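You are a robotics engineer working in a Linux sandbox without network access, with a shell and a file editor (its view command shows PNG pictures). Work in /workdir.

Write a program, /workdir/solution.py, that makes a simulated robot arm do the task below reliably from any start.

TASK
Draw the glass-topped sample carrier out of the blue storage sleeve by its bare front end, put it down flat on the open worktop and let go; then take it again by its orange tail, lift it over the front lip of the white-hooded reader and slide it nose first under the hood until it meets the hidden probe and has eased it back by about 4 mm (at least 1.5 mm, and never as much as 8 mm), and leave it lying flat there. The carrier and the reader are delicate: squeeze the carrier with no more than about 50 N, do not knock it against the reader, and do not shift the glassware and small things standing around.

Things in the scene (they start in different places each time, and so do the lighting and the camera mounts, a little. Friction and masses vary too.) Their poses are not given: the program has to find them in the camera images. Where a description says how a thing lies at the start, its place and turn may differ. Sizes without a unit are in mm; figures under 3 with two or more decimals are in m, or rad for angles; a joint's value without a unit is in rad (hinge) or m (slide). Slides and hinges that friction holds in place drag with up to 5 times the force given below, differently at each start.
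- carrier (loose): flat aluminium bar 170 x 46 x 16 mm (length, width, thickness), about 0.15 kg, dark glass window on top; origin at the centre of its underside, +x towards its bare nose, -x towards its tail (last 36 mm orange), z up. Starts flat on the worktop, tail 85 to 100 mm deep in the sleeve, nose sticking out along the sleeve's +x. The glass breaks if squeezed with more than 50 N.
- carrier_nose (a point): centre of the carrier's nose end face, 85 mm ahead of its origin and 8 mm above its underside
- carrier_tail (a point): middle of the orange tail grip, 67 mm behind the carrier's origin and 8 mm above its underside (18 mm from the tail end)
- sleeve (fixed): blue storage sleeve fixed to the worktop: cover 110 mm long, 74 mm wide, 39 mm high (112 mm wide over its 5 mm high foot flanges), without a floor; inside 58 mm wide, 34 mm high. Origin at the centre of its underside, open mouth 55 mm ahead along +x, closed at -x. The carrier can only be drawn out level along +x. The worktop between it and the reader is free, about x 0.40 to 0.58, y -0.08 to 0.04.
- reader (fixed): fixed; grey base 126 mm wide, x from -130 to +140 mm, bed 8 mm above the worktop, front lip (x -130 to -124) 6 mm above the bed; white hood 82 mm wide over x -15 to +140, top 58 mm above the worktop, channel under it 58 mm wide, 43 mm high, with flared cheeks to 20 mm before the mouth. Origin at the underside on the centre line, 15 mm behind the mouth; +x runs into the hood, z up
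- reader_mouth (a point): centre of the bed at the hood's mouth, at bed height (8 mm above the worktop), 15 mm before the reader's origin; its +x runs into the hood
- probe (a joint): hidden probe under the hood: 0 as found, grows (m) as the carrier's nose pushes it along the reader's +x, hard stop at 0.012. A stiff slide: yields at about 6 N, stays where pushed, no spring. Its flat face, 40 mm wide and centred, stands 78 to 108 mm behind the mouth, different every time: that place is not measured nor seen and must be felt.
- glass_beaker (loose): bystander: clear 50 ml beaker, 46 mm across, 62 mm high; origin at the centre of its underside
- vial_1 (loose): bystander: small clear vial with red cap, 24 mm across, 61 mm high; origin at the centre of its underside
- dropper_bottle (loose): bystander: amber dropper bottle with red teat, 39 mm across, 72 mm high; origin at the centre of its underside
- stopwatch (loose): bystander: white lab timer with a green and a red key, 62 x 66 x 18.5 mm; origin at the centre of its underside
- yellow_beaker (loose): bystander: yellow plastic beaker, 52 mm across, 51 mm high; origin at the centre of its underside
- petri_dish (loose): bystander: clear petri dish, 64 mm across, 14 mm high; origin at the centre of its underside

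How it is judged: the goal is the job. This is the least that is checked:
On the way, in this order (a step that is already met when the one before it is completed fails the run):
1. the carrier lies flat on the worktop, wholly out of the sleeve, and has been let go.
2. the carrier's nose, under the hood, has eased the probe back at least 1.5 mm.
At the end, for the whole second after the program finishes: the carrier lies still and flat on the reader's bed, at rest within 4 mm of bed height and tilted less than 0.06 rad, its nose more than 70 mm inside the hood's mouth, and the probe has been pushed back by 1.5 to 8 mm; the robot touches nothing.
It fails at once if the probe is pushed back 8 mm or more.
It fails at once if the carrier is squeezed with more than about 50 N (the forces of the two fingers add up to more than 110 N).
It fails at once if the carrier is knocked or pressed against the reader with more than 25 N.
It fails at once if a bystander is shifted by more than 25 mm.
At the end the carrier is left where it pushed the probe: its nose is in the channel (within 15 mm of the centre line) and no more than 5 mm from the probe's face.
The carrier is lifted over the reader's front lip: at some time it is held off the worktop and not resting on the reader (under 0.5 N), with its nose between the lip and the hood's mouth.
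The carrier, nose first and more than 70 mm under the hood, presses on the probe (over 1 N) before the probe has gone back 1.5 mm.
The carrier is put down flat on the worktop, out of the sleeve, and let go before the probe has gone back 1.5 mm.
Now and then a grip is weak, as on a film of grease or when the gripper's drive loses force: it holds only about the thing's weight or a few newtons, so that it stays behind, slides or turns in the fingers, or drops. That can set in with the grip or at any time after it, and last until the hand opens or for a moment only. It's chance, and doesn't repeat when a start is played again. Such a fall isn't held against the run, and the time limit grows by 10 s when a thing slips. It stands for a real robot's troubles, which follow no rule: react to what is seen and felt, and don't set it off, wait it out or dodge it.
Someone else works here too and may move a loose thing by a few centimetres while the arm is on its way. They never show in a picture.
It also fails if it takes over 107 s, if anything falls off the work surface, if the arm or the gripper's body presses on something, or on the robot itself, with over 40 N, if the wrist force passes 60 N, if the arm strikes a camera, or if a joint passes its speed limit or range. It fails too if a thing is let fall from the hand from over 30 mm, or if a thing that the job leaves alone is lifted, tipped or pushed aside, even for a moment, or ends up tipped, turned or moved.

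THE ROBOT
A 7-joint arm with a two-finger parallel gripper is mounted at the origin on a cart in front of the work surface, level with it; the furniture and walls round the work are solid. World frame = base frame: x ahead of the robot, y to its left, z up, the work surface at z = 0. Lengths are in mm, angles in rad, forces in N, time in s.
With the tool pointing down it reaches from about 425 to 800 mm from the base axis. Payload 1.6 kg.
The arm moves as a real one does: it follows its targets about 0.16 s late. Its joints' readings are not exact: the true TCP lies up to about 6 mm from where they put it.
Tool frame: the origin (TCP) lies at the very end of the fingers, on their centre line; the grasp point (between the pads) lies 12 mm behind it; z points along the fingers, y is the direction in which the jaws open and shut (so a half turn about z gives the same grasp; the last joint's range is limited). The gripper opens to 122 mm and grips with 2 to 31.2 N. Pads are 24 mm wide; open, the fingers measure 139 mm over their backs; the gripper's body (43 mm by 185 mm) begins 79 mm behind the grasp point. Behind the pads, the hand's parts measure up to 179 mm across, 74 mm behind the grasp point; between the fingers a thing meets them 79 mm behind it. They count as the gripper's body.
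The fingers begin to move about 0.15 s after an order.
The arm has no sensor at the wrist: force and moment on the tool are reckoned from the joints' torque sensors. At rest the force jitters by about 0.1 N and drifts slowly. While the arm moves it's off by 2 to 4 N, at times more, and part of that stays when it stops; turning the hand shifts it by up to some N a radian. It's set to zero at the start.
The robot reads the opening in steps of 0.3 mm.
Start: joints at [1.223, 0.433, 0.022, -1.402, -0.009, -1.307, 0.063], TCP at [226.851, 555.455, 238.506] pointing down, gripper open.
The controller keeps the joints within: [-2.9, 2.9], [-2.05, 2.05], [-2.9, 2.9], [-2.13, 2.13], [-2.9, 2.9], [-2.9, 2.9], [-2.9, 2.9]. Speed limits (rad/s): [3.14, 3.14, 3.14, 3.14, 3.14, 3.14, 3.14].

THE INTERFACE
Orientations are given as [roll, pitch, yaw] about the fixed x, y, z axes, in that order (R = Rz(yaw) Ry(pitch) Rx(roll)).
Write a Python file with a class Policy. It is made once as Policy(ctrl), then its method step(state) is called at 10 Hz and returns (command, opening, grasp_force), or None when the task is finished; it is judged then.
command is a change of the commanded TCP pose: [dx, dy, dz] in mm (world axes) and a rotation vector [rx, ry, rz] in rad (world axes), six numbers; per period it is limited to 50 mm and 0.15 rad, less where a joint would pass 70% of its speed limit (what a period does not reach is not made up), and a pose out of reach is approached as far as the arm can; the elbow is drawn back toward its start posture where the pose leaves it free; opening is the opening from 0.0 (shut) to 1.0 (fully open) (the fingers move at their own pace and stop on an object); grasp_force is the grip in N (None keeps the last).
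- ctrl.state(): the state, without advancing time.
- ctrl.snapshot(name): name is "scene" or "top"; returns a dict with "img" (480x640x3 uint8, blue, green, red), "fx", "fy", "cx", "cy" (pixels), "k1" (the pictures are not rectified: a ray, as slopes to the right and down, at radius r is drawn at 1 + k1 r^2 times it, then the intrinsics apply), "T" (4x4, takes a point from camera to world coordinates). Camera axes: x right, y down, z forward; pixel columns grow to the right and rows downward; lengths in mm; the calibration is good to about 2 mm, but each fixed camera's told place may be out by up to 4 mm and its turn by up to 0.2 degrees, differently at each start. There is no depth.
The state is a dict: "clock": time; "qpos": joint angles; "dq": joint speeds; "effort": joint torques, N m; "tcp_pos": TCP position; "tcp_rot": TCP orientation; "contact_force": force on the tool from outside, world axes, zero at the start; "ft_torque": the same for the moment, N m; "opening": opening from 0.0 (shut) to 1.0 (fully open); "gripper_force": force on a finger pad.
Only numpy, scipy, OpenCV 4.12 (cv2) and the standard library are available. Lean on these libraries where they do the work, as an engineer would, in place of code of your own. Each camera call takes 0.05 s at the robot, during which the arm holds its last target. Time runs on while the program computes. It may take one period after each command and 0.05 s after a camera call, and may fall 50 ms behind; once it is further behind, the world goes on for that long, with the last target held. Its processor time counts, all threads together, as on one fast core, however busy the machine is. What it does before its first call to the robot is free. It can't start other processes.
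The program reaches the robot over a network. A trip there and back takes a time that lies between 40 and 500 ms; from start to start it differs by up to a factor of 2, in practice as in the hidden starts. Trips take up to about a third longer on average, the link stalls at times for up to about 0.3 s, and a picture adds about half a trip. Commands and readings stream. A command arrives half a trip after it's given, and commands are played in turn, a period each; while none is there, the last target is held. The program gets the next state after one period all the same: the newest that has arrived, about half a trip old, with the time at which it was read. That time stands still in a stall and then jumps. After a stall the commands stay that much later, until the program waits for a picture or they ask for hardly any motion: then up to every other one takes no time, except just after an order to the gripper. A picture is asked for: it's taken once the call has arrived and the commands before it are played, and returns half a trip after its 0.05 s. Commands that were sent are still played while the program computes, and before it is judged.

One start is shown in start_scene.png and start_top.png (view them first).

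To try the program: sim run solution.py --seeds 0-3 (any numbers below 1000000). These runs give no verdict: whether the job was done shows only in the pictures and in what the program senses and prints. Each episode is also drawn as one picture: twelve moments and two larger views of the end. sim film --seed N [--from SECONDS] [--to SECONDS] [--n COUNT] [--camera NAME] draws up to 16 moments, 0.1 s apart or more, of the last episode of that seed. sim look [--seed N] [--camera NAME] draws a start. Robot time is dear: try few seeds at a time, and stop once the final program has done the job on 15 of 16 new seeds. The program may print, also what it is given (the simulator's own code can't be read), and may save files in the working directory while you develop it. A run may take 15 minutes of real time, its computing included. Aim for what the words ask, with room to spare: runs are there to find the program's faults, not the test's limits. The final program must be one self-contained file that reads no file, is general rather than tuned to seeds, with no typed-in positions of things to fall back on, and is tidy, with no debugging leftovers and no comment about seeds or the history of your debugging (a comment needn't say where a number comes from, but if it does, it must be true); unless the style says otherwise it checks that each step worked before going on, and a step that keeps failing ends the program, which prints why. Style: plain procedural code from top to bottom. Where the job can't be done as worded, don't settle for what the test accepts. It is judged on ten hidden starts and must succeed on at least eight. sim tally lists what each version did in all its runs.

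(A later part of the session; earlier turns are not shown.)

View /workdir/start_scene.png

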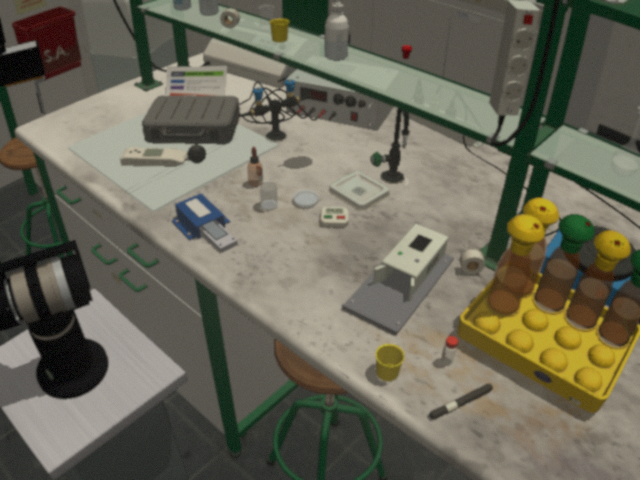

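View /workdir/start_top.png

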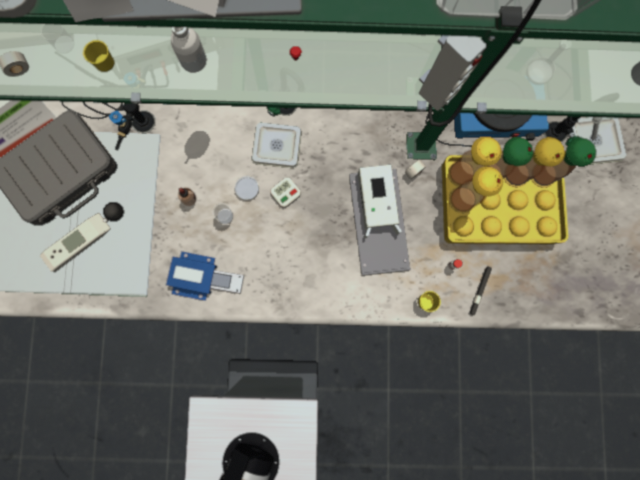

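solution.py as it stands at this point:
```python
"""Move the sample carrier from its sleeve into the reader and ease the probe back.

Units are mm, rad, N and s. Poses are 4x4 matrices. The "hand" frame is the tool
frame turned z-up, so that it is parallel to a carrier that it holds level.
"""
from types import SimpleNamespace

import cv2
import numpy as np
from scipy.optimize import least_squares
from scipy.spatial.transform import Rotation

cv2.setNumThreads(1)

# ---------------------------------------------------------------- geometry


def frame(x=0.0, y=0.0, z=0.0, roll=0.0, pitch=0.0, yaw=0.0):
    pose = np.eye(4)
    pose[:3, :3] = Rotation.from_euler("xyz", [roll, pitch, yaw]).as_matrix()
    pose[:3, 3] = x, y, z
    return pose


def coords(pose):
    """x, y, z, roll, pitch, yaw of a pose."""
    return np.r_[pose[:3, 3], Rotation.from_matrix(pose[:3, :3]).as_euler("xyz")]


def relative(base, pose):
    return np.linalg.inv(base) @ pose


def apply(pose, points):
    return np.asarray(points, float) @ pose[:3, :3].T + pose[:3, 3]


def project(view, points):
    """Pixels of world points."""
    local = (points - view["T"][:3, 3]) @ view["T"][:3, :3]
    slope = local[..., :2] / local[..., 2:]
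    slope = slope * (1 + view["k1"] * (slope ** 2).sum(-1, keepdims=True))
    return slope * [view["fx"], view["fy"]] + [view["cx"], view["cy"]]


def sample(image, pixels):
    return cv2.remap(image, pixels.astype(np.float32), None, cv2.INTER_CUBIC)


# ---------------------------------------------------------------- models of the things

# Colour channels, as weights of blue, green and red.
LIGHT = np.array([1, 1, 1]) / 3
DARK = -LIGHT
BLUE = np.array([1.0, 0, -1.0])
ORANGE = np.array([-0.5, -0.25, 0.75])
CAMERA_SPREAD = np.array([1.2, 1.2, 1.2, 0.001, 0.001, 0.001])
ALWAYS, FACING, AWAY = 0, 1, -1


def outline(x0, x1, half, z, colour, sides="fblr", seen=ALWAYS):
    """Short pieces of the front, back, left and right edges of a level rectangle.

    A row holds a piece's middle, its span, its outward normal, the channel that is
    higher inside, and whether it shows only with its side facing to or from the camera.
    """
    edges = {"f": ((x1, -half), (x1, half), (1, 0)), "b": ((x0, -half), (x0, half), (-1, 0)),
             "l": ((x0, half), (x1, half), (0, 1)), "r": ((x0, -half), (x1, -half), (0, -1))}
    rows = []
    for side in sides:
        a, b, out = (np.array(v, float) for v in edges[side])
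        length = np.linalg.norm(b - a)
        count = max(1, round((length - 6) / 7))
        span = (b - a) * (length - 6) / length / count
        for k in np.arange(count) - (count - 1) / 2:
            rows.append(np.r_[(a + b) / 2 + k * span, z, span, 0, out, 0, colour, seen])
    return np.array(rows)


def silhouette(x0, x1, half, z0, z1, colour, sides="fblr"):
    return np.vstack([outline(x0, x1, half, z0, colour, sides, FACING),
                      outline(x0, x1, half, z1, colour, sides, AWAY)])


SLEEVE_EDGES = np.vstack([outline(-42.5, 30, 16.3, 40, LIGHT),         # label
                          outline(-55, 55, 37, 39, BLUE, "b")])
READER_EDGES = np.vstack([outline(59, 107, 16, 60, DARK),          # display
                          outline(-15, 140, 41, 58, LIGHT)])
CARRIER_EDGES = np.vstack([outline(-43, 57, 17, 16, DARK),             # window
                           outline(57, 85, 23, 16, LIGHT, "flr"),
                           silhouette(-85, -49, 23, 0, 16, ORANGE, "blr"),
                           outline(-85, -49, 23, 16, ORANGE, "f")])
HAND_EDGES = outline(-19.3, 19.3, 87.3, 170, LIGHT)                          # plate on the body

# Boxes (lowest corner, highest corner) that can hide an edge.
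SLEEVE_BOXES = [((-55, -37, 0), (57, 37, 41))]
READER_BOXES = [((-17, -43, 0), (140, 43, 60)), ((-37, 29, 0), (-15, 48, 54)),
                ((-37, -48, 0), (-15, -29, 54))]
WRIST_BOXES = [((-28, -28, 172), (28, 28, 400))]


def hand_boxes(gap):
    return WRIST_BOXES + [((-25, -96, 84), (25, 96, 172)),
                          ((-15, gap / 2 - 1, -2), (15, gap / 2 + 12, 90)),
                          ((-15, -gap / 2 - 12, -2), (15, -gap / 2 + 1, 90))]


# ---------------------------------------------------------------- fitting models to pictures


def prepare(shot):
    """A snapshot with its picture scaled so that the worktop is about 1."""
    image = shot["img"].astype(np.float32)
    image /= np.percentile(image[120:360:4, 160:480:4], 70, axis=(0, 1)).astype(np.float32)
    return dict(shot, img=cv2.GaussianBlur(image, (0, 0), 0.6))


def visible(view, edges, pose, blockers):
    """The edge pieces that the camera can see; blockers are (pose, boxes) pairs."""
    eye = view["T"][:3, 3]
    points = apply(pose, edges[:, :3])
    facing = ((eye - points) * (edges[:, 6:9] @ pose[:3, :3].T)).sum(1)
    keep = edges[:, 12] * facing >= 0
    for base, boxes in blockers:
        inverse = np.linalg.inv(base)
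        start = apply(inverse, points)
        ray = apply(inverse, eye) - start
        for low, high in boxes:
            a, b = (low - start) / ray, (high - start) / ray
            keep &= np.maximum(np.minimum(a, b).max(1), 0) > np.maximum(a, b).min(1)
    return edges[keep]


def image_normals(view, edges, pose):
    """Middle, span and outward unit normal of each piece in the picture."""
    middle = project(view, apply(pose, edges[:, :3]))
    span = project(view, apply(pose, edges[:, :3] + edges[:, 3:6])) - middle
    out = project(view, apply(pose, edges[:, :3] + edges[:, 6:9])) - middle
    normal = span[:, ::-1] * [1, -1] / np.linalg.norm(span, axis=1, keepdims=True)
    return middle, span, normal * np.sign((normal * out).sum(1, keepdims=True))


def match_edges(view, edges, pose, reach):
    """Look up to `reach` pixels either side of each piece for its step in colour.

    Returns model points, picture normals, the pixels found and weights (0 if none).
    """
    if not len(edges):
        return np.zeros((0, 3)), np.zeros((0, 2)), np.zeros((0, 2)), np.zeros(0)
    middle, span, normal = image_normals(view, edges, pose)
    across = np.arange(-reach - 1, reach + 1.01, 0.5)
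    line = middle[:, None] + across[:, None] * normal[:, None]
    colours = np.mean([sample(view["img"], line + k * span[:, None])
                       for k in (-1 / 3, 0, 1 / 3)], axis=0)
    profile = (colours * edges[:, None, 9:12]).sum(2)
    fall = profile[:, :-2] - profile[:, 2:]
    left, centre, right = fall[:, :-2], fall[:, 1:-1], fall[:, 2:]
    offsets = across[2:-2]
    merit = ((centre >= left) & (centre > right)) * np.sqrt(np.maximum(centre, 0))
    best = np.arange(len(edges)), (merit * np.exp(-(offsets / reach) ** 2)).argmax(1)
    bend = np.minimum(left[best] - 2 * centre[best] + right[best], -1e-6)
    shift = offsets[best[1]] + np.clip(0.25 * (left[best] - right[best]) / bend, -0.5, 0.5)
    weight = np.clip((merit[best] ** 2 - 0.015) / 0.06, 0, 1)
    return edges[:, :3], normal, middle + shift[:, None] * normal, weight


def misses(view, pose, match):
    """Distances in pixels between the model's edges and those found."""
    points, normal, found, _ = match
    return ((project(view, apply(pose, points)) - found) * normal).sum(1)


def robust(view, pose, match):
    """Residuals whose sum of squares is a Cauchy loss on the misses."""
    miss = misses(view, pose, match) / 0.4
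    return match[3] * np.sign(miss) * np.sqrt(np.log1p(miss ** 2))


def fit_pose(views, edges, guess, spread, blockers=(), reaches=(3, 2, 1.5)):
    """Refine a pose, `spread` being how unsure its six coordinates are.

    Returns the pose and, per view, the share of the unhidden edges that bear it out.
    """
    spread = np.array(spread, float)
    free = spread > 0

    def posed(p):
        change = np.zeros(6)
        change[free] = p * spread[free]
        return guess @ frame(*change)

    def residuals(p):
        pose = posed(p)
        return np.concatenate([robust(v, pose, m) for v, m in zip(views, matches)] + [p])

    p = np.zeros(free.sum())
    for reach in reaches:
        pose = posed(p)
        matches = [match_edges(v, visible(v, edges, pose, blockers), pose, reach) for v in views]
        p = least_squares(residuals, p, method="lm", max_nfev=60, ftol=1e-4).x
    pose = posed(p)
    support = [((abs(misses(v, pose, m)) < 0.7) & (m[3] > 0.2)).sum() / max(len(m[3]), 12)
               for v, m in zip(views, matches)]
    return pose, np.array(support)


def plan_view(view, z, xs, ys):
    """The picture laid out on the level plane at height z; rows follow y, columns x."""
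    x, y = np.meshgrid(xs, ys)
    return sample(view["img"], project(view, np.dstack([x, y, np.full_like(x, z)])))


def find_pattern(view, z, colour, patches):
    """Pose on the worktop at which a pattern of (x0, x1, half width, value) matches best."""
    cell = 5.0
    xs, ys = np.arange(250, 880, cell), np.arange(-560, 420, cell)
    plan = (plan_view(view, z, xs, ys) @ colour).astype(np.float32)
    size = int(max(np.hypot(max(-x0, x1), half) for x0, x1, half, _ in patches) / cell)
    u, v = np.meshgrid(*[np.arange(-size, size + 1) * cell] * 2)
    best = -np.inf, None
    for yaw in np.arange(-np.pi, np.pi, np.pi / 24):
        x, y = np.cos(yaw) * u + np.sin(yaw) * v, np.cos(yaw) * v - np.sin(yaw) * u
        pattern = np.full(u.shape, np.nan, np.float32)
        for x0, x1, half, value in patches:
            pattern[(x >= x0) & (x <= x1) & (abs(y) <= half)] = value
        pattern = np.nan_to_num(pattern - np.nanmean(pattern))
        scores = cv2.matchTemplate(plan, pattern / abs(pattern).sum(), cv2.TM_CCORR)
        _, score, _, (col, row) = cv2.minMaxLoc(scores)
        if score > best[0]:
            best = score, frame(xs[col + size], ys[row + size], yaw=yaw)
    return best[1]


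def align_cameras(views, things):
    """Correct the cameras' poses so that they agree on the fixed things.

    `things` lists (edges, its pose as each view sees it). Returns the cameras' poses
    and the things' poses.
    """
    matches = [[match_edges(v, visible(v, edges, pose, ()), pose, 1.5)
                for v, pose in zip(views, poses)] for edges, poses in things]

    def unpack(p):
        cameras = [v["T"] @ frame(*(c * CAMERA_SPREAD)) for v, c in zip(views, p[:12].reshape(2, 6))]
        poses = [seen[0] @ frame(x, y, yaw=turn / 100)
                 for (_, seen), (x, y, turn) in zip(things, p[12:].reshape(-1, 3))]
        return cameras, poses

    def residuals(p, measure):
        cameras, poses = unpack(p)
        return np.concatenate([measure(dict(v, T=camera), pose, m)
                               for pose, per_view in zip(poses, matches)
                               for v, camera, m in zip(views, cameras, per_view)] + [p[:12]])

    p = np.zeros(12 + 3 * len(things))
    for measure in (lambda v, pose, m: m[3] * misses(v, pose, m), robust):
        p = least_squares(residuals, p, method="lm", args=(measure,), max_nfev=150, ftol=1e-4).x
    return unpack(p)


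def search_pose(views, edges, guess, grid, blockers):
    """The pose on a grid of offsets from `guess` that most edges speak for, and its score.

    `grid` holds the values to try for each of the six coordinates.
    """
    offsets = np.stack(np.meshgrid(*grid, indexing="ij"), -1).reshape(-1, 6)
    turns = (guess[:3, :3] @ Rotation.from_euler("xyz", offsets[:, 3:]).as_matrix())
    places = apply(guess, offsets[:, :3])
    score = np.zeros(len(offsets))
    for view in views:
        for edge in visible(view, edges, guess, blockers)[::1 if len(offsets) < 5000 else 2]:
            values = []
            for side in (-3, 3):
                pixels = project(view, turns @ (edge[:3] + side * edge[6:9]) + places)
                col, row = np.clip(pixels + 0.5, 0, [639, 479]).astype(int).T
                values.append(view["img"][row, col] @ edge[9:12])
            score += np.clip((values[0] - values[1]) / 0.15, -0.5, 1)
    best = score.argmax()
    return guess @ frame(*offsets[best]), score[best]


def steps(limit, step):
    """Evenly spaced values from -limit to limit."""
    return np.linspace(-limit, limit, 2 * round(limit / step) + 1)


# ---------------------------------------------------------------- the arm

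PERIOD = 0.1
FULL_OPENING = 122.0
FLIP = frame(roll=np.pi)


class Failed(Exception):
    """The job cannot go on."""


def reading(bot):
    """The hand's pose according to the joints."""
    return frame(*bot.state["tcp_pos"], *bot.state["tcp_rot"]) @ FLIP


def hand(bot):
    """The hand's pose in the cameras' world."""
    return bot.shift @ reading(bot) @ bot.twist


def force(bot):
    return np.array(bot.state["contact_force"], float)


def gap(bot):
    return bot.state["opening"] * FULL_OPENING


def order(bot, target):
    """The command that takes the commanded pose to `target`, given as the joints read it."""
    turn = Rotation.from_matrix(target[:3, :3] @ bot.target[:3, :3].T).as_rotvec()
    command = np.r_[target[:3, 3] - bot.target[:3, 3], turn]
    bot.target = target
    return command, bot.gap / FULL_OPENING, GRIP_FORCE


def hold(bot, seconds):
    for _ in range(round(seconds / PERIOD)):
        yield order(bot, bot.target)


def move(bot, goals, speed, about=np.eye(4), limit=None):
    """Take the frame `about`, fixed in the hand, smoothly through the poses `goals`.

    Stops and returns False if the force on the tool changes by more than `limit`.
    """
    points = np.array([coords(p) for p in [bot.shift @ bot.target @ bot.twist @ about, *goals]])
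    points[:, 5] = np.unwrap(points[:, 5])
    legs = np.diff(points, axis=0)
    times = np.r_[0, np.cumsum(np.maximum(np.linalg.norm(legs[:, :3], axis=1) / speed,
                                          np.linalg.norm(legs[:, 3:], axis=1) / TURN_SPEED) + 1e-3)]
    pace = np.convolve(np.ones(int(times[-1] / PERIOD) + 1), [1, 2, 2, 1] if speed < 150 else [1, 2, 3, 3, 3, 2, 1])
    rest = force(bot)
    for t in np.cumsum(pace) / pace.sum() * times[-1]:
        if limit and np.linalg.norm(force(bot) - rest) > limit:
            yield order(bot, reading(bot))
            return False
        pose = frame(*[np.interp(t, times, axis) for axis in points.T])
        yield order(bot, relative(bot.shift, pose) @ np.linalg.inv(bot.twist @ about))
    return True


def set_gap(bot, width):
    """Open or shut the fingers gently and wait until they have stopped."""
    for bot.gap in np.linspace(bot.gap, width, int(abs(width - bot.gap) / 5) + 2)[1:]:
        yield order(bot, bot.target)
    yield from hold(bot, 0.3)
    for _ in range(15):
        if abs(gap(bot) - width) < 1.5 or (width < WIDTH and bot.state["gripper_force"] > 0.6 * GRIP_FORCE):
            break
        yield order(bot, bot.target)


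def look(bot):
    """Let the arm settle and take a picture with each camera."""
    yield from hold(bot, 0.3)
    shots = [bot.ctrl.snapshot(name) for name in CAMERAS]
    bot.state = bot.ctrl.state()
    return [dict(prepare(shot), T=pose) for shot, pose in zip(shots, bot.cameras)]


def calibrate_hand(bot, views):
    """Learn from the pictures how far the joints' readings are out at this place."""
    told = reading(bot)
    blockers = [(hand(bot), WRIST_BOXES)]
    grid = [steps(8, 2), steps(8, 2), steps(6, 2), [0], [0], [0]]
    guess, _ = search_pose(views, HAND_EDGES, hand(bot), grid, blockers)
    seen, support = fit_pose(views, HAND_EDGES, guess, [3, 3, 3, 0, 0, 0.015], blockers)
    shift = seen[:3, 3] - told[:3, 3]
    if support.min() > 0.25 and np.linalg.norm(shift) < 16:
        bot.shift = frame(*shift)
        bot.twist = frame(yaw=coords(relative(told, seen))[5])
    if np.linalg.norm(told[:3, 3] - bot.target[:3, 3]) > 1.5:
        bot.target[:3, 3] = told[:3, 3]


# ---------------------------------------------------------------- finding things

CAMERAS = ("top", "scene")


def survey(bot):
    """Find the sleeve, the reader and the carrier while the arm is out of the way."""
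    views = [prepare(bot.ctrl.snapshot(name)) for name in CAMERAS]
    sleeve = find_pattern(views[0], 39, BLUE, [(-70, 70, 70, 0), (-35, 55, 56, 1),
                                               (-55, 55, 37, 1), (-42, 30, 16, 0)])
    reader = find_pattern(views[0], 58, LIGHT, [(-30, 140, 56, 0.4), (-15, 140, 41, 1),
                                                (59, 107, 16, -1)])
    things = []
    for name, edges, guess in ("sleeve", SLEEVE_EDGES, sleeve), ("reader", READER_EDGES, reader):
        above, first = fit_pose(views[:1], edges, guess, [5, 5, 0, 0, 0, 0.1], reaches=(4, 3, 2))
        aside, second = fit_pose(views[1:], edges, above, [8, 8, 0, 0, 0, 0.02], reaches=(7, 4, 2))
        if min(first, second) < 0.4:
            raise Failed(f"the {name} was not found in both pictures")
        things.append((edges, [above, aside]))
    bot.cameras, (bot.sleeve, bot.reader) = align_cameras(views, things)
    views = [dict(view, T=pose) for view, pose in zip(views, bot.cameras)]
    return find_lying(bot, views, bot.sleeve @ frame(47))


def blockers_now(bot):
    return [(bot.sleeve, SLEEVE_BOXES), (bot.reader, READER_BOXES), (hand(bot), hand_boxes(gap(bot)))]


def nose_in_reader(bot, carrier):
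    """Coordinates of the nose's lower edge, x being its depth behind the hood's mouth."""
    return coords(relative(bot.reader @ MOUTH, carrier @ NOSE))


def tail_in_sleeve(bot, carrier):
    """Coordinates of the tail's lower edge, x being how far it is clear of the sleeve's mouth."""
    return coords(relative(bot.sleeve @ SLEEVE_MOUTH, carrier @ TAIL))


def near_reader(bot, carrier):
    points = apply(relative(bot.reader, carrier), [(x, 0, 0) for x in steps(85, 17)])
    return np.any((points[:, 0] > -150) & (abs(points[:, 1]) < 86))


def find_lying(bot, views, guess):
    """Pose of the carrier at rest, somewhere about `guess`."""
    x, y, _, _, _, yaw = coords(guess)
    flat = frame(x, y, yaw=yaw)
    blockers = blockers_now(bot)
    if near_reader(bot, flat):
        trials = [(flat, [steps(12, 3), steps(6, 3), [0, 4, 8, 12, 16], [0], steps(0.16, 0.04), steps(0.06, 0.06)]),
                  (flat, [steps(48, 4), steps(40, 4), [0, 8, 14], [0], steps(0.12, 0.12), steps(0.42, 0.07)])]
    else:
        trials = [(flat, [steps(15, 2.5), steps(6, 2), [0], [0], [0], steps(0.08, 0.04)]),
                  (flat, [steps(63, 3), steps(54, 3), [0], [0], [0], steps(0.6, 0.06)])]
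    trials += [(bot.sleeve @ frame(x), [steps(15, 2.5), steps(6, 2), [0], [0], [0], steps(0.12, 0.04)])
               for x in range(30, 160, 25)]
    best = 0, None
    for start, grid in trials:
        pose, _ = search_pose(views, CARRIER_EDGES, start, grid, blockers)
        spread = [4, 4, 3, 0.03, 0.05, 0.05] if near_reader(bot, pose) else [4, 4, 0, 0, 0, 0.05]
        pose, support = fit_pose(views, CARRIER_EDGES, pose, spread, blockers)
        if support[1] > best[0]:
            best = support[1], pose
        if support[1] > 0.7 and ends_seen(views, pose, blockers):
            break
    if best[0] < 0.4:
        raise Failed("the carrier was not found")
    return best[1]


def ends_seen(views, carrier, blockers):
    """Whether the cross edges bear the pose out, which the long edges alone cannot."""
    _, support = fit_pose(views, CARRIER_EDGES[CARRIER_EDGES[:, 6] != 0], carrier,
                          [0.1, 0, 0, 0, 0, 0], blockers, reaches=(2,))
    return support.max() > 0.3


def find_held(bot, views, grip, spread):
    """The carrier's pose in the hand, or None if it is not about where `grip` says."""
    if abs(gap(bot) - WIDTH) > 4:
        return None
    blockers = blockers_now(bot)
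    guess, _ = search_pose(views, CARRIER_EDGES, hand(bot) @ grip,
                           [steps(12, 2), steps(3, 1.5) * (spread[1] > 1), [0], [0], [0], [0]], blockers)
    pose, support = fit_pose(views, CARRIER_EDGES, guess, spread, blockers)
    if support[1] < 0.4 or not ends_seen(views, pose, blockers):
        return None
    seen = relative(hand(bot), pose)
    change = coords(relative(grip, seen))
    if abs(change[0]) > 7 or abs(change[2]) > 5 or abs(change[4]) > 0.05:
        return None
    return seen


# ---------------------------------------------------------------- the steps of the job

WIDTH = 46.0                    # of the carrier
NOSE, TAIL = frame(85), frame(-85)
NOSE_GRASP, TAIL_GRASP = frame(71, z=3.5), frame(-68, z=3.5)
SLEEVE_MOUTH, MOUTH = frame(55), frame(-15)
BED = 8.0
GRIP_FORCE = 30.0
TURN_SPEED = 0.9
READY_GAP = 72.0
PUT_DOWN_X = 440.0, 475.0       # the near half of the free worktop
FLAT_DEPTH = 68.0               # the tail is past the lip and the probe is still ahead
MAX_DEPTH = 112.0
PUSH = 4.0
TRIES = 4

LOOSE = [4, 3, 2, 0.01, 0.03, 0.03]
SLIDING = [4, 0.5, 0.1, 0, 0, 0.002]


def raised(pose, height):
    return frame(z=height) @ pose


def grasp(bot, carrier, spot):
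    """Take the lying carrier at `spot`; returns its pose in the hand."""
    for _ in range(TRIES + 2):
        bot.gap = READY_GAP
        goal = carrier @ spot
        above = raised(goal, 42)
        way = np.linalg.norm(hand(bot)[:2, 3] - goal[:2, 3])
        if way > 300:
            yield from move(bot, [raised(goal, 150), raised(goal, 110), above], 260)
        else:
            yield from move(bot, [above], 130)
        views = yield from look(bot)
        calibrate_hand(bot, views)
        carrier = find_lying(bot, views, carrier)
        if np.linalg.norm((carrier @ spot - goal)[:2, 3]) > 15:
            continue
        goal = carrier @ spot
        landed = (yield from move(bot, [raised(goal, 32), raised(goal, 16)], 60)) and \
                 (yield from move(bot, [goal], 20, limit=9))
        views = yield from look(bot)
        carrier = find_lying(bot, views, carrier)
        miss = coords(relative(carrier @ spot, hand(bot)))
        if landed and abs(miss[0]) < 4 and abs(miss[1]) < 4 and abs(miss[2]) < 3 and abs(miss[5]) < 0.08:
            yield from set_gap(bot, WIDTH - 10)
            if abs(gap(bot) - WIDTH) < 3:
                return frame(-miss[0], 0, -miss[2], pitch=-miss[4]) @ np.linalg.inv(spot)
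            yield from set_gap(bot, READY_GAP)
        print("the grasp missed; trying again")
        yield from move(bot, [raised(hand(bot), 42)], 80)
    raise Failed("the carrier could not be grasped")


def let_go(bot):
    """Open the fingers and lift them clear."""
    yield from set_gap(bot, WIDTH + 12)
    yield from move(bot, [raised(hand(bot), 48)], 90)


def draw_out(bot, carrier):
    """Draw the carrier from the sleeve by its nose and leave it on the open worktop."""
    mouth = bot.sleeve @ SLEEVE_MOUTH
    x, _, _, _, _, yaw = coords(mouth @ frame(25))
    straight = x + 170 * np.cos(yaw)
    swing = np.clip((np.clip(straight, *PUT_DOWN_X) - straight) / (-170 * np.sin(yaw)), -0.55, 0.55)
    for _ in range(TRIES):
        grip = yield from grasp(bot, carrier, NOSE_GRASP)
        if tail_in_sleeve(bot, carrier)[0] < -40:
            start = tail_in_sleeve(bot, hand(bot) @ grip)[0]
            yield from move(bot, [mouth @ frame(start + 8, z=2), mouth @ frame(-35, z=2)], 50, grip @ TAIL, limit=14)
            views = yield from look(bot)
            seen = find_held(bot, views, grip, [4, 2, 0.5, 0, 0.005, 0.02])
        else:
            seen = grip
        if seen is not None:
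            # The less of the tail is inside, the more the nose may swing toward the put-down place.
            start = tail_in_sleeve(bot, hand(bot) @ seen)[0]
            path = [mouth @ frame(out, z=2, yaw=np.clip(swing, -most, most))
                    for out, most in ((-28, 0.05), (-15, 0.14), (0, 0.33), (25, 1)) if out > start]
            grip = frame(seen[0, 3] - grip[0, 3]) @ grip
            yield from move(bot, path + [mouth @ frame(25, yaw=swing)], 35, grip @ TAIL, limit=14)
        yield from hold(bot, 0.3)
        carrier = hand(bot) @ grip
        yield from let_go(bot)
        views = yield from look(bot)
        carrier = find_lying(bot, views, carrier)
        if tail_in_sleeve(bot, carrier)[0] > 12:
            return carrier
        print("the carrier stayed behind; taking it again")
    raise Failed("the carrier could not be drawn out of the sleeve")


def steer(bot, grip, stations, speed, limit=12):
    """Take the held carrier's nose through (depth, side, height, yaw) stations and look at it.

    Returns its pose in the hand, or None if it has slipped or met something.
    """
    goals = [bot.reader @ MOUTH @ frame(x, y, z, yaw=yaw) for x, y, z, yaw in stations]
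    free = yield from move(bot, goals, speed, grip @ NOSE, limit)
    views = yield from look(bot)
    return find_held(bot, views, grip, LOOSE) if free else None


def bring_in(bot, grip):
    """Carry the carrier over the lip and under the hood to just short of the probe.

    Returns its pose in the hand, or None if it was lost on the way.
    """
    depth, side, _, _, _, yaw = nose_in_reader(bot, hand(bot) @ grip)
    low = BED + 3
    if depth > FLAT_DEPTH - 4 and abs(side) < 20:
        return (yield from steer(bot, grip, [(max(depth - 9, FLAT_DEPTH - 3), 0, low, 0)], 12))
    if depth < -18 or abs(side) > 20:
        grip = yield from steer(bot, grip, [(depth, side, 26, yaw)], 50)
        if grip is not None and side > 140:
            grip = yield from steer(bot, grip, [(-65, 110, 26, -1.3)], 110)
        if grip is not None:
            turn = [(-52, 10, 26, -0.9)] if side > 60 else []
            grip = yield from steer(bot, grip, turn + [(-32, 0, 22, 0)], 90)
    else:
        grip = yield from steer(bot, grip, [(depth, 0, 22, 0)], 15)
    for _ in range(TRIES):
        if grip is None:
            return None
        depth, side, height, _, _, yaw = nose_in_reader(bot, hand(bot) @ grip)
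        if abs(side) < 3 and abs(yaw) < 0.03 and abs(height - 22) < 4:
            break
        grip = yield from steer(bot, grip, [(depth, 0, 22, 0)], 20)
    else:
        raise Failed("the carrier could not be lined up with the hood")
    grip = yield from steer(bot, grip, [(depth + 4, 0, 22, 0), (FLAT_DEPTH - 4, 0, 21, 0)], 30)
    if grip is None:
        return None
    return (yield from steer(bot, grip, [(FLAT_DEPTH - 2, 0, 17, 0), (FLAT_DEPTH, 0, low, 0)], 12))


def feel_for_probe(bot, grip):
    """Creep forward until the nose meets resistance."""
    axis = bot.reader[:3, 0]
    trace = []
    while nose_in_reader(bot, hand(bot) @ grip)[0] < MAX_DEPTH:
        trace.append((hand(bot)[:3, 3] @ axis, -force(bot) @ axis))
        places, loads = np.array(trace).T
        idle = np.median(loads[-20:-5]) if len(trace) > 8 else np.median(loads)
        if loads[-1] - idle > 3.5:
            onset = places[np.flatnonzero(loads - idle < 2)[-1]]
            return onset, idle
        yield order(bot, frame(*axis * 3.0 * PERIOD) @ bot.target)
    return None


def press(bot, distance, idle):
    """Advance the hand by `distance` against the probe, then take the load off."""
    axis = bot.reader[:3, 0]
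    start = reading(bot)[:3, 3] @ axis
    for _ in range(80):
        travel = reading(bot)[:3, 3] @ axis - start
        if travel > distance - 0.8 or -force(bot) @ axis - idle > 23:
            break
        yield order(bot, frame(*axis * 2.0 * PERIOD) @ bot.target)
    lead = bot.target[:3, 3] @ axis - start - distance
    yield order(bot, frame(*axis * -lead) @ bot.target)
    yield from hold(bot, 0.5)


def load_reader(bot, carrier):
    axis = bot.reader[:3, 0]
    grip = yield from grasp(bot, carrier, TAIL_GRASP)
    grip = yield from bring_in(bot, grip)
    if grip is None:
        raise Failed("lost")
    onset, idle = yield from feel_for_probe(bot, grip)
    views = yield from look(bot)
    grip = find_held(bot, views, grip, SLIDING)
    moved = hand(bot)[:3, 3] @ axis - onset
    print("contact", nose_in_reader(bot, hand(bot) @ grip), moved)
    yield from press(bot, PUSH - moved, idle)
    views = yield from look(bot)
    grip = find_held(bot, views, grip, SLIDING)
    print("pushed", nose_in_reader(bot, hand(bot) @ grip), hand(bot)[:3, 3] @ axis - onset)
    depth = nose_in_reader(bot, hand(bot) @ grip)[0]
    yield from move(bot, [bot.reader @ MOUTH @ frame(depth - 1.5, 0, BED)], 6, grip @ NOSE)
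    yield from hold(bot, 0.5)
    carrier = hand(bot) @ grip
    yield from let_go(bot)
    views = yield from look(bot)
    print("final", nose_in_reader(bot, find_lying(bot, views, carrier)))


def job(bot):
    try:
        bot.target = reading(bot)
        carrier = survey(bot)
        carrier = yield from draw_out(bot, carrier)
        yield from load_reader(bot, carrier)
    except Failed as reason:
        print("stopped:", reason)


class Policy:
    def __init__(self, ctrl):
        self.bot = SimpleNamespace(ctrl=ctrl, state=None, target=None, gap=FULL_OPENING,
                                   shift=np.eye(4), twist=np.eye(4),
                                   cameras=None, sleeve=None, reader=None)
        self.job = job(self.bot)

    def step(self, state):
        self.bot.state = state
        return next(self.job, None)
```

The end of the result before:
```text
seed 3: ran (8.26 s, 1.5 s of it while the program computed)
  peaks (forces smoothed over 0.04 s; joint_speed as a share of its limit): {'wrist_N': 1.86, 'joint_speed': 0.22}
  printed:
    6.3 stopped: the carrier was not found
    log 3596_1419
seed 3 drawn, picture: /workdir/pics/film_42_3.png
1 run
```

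```bash
cd /workdir; cat > show.py <<'E'
import sys,pickle,glob,os,lib,solution as S
from solution import *
np.set_printoptions(precision=2,suppress=True,linewidth=200)
def get(k): return pickle.load(open('r/%s.pkl'%k,'rb'))
def mk(L,f):
    b=Policy(None).bot
    for k in('state','shift','twist','cameras','sleeve','reader'):setattr(b,k,f[k])
    return b,[dict(prepare(s),T=T) for s,T in zip(L['shots'][f['shot']-2:f['shot']],b.cameras)]
if __name__=='__main__':
  L=get(sys.argv[1]);o=[];sel=[int(a) for a in sys.argv[2:]]
  for i,f in enumerate(L['fits']):
    b,V=mk(L,f)
    if f['name']=='calibrate_hand':
        print(i,'%.1f'%b.state['clock'],'calib',b.shift[:3,3],'%.3f'%coords(b.twist)[5],fit_pose(V,HAND_EDGES,hand(b),[.1,0,0,0,0,0],[(hand(b),WRIST_BOXES)])[1],'cpu %.2f'%f['cpu']);continue
    r=f['res'] if f['res'] is not None else f['args'][0]
    p=hand(b)@r if f['name']=='find_held' else r
    print(i,'%.1f'%b.state['clock'],f['name'],'' if f['res'] is not None else 'NONE','inhand',coords(relative(hand(b),p)),'rd',nose_in_reader(b,p),fit_pose(V,CARRIER_EDGES,p,[.1,0,0,0,0,0],blockers_now(b))[1],'cpu %.2f'%f['cpu'])
    if not sel or i in sel:
      for v in V:
        im=lib.overlay(S,v,CARRIER_EDGES,p,blockers_now(b),apply(p,[0,0,10]),4,55,42);cv2.putText(im,str(i),(5,20),0,.7,(0,255,255),2);o.append(im)
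  while len(o)%4:o.append(o[0]*0)
  cv2.imwrite('t.png',lib.grid(o,4))
E
python3 show.py 3596_1419
```

View /workdir/t.png

```text
Traceback (most recent call last):
  File "/workdir/show.py", line 10, in <module>
    L=get(sys.argv[1]);o=[];sel=[int(a) for a in sys.argv[2:]]
  File "/workdir/show.py", line 4, in get
    def get(k): return pickle.load(open('r/%s.pkl'%k,'rb'))
                       ~~~~~~~~~~~^^^^^^^^^^^^^^^^^^^^^^^^^
ModuleNotFoundError: No module named 'program'
```

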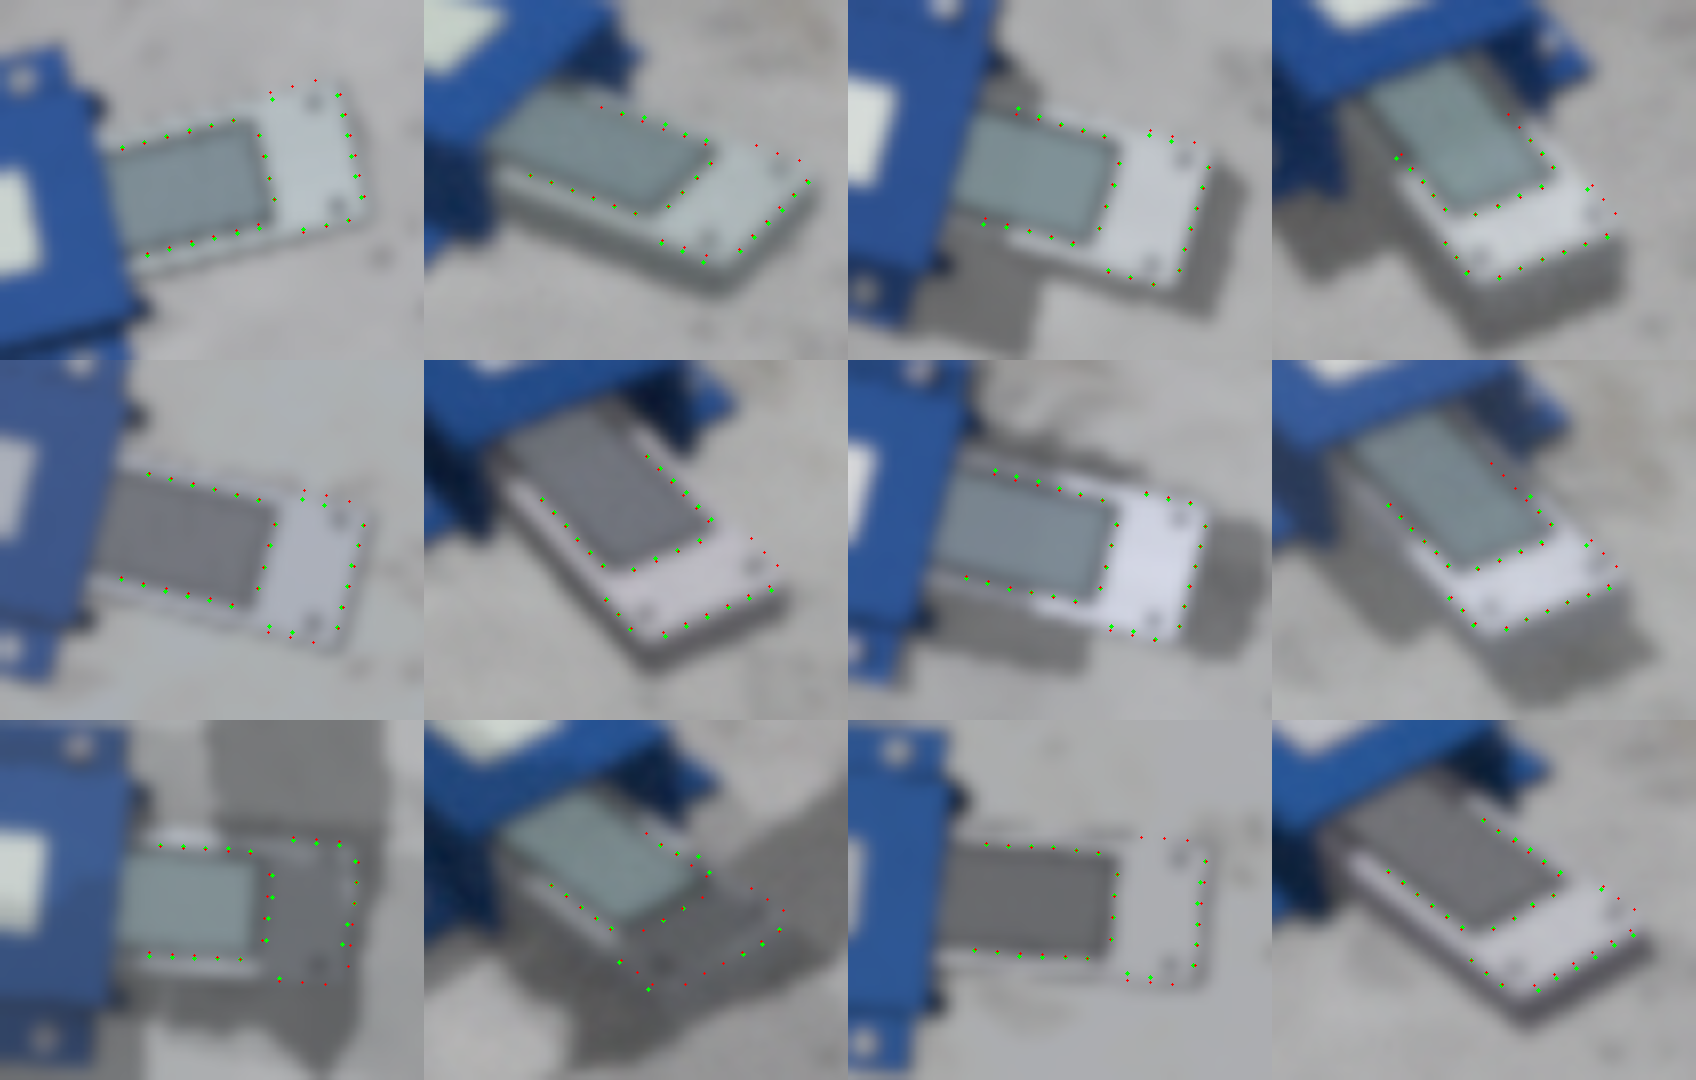

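```bash
cd /workdir; sed -i "s/^def get(k)/sys.modules['program']=S\ndef get(k)/" show.py; python3 show.py 3596_1419
```

View /workdir/t.png

```text
0 0.0 find_lying  inhand [-303.46 -341.37 -235.51    0.     -0.     -2.74] rd [-168.95  327.41    0.      0.      0.     -1.51] [0.88 0.88] cpu 0.03
1 6.3 calib [-2.12  0.32  2.13] 0.018 [0.84 0.81] cpu 0.05
2 6.3 find_lying NONE inhand [-72.59   1.92 -48.29   0.01  -0.    -0.02] rd [-168.95  327.41    0.      0.      0.     -1.51] [0.   0.05] cpu 1.06
```

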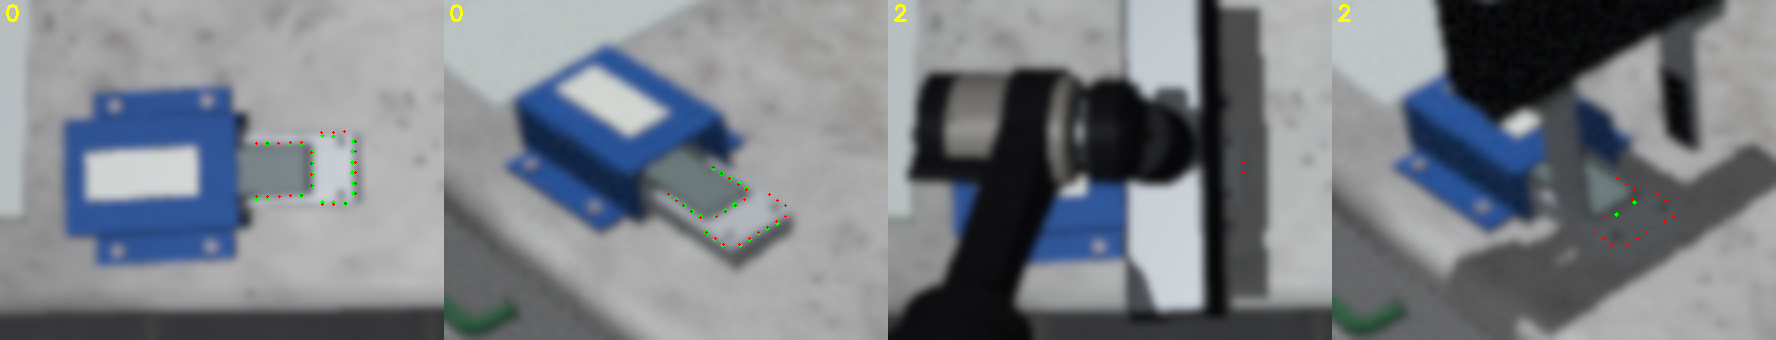

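```bash
cd /workdir; python3 - <<'E'
s=open('vision.py').read()
s=s.replace('sides="fblr", seen=ALWAYS):','sides="fblr", seen=ALWAYS, either=False):')
s=s.replace('''    higher inside, and whether it shows only with its side facing to or from the camera.
''','''    higher inside, whether it shows only with its side facing to or from the camera,
    and whether the step in colour may go either way.
''')
s=s.replace('colour, seen])','colour, seen, either])')
s=s.replace('''CARRIER_EDGES = np.vstack([outline(-43, 57, 17, 16, DARK),             # window''','''# The window is darker than the bar in the light, but lighter than it in a shadow.
CARRIER_EDGES = np.vstack([outline(-43, 57, 17, 16, DARK, either=True),''')
s=s.replace('''    left, centre, right =''','''    fall = np.where(edges[:, 13:] > 0, np.maximum(fall, -0.7 * fall), fall)
    left, centre, right =''')
open('vision.py','w').write(s)
s=open('motion.py').read()
s=s.replace('''            score += np.clip((values[0] - values[1]) / 0.15, -0.5, 1)''','''            fall = (values[0] - values[1]) / 0.15
            score += np.clip(np.maximum(fall, -0.7 * fall) if edge[13] else fall, -0.5, 1)''')
a=s.index('def grasp(');b=s.index('def steer(')
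s=s[:a]+'''def inspect(bot, carrier, spot):
    """Bring the open hand near `spot` without hiding the carrier, and find the carrier afresh."""
    x, y, z, _, _, yaw = coords(carrier @ spot)
    goal = frame(x, y + (90 if spot is NOSE_GRASP else 45), z + 60, yaw=yaw)
    if hand(bot)[2, 3] > 150:
        bot.gap = READY_GAP
        yield from move(bot, [raised(goal, 60), goal], 280)
    else:
        yield from move(bot, [raised(hand(bot), max(goal[2, 3] - hand(bot)[2, 3], 0)), goal], 140)
    views = yield from look(bot)
    calibrate_hand(bot, views)
    return find_lying(bot, views, carrier)


def grasp(bot, carrier, spot):
    """Take the lying carrier at `spot`; returns its pose in the hand, or None on a miss."""
    goal = carrier @ spot
    bot.gap = READY_GAP
    height = hand(bot)[2, 3] - goal[2, 3]
    yield from move(bot, [raised(goal, height - 8), raised(goal, 20)], 110)
    yield from hold(bot, 0.2)
    if (yield from move(bot, [goal], 15, limit=8)):
        yield from hold(bot, 0.2)
        yield from set_gap(bot, WIDTH - 10)
        if abs(gap(bot) - WIDTH) < 3:
            miss = coords(relative(goal, hand(bot)))
            return frame(-miss[0], 0, -miss[2]) @ np.linalg.inv(spot)
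    print("the grasp missed")
    return None


def let_go(bot):
    """Open the fingers a little, so that they can be lifted clear."""
    yield from hold(bot, 0.3)
    yield from set_gap(bot, max(WIDTH + 12, bot.gap))


def draw_out(bot, carrier):
    """Draw the carrier from the sleeve by its nose and leave it on the open worktop."""
    mouth = bot.sleeve @ SLEEVE_MOUTH
    x, _, _, _, _, yaw = coords(mouth @ frame(25))
    straight = x + 170 * np.cos(yaw)
    swing = np.clip((np.clip(straight, *PUT_DOWN_X) - straight) / (-170 * np.sin(yaw)), -0.55, 0.55)
    # The less of the tail is inside, the more the nose may swing toward the put-down place.
    stations = [(out, np.clip(swing, -most, most))
                for out, most in ((-75, 0), (-35, 0), (-15, 0.14), (0, 0.33), (22, 1))]
    for _ in range(TRIES):
        carrier = yield from inspect(bot, carrier, NOSE_GRASP)
        start, _, _, _, _, turned = tail_in_sleeve(bot, carrier)
        if start < -40:
            carrier = carrier @ NOSE_GRASP @ frame(yaw=-turned) @ np.linalg.inv(NOSE_GRASP)
        grip = yield from grasp(bot, carrier, NOSE_GRASP)
        if grip is not None:
            path = [mouth @ frame(out, z=2, yaw=turn) for out, turn in stations if out > start + 5]
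            yield from move(bot, path + [mouth @ frame(25, yaw=swing)], 45, grip @ TAIL, limit=14)
        yield from let_go(bot)
        carrier = yield from inspect(bot, carrier if grip is None else hand(bot) @ grip, TAIL_GRASP)
        if tail_in_sleeve(bot, carrier)[0] > 10:
            return carrier
        print("the carrier is not clear of the sleeve; taking it again")
    raise Failed("the carrier could not be drawn out of the sleeve")


'''+s[b:]
s=s.replace('''    views = yield from look(bot)
    print("final", nose_in_reader(bot, find_lying(bot, views, carrier)))''','''    carrier = yield from inspect(bot, carrier, TAIL_GRASP)
    print("final", nose_in_reader(bot, carrier))''')
open('motion.py','w').write(s)
E
cat vision.py motion.py > solution.py; cat solution.py harness.py > dev.py; sim run dev.py --seeds 3;python3 show.py 3596_1419
```

View /workdir/t.png

```text
seed 3: ran (62.07 s, 1.15 s of it while the program computed)
  peaks (forces smoothed over 0.04 s; joint_speed as a share of its limit): {'wrist_N': 32.71, 'joint_speed': 0.37}
  printed:
    45.5 contact [88.64 -2.13 11.41 -0.01  0.02  0.01] 0.0023367093490378466
    55.0 pushed [89.16 -2.19 10.47 -0.01  0.02  0.01] 0.3696022911849468
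    60.1 final [91.61 -0.95  1.06 -0.01  0.06  0.04]
    log 3596_1419
seed 3 drawn, picture: /workdir/pics/film_43_3.png
1 run
0 0.0 find_lying  inhand [-303.53 -341.2  -235.51    0.     -0.     -2.73] rd [-168.91  327.27    0.      0.      0.     -1.51] [0.88 0.88] cpu 0.04
1 5.4 calib [-2.3  -0.19  2.14] 0.018 [0.82 0.81] cpu 0.05
2 5.4 find_lying  inhand [ 17.25  -1.04 -66.13   0.01  -0.    -0.02] rd [-169.17  327.31    0.      0.      0.     -1.51] [0.88 0.88] cpu 0.03
3 17.4 calib [-2.66  0.73  2.22] 0.023 [0.78 0.77] cpu 0.03
4 17.4 find_lying  inhand [113.73  -1.16 -63.6    0.01  -0.    -0.03] rd [-149.4   203.34    0.      0.      0.     -1.47] [0.88 0.82] cpu 0.04
5 23.5 find_held  inhand [67.48 -0.02 -2.66  0.    0.02  0.  ] rd [-149.42  203.78   24.14   -0.      0.03   -1.47] [0.94 0.84] cpu 0.11
6 25.9 find_held  inhand [67.08  0.6  -1.09  0.01  0.03  0.  ] rd [-64.08 110.8   25.79  -0.     0.01  -1.3 ] [0.87 0.81] cpu 0.06
7 29.3 find_held  inhand [70.78  0.47  1.02  0.01  0.02 -0.01] rd [-28.56  -1.33  24.58  -0.01  -0.01  -0.01] [0.93 0.88] cpu 0.04
8 33.7 find_held  inhand [69.45  3.31  0.99  0.01  0.03 -0.  ] rd [62.6   3.28 19.79 -0.01  0.01  0.01] [0.08 0.5 ] cpu 0.03
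9 36.0 find_held  inhand [69.92  5.76  0.86  0.01  0.03  0.  ] rd [69.05  3.01 12.85 -0.01  0.01  0.01] [0.08 0.5 ] cpu 0.03
10 45.5 find_held  inhand [69.97  5.76  0.85  0.01  0.03  0.  ] rd [88.64 -2.13 11.41 -0.01  0.02  0.01] [0.  0.5] cpu 0.03
11 55.0 find_held  inhand [70.13  5.76  0.85  0.01  0.03  0.  ] rd [89.16 -2.19 10.47 -0.01  0.02  0.01] [0.   0.42] cpu 0.02
12 60.1 calib [-0.7   3.02  3.43] 0.023 [0.7  0.83] cpu 0.07
13 60.1 find_lying  inhand [ 70.22 -48.82 -72.37  -0.01   0.05   0.03] rd [91.61 -0.95  1.06 -0.01  0.06  0.04] [0.58 0.61] cpu 1.76
```

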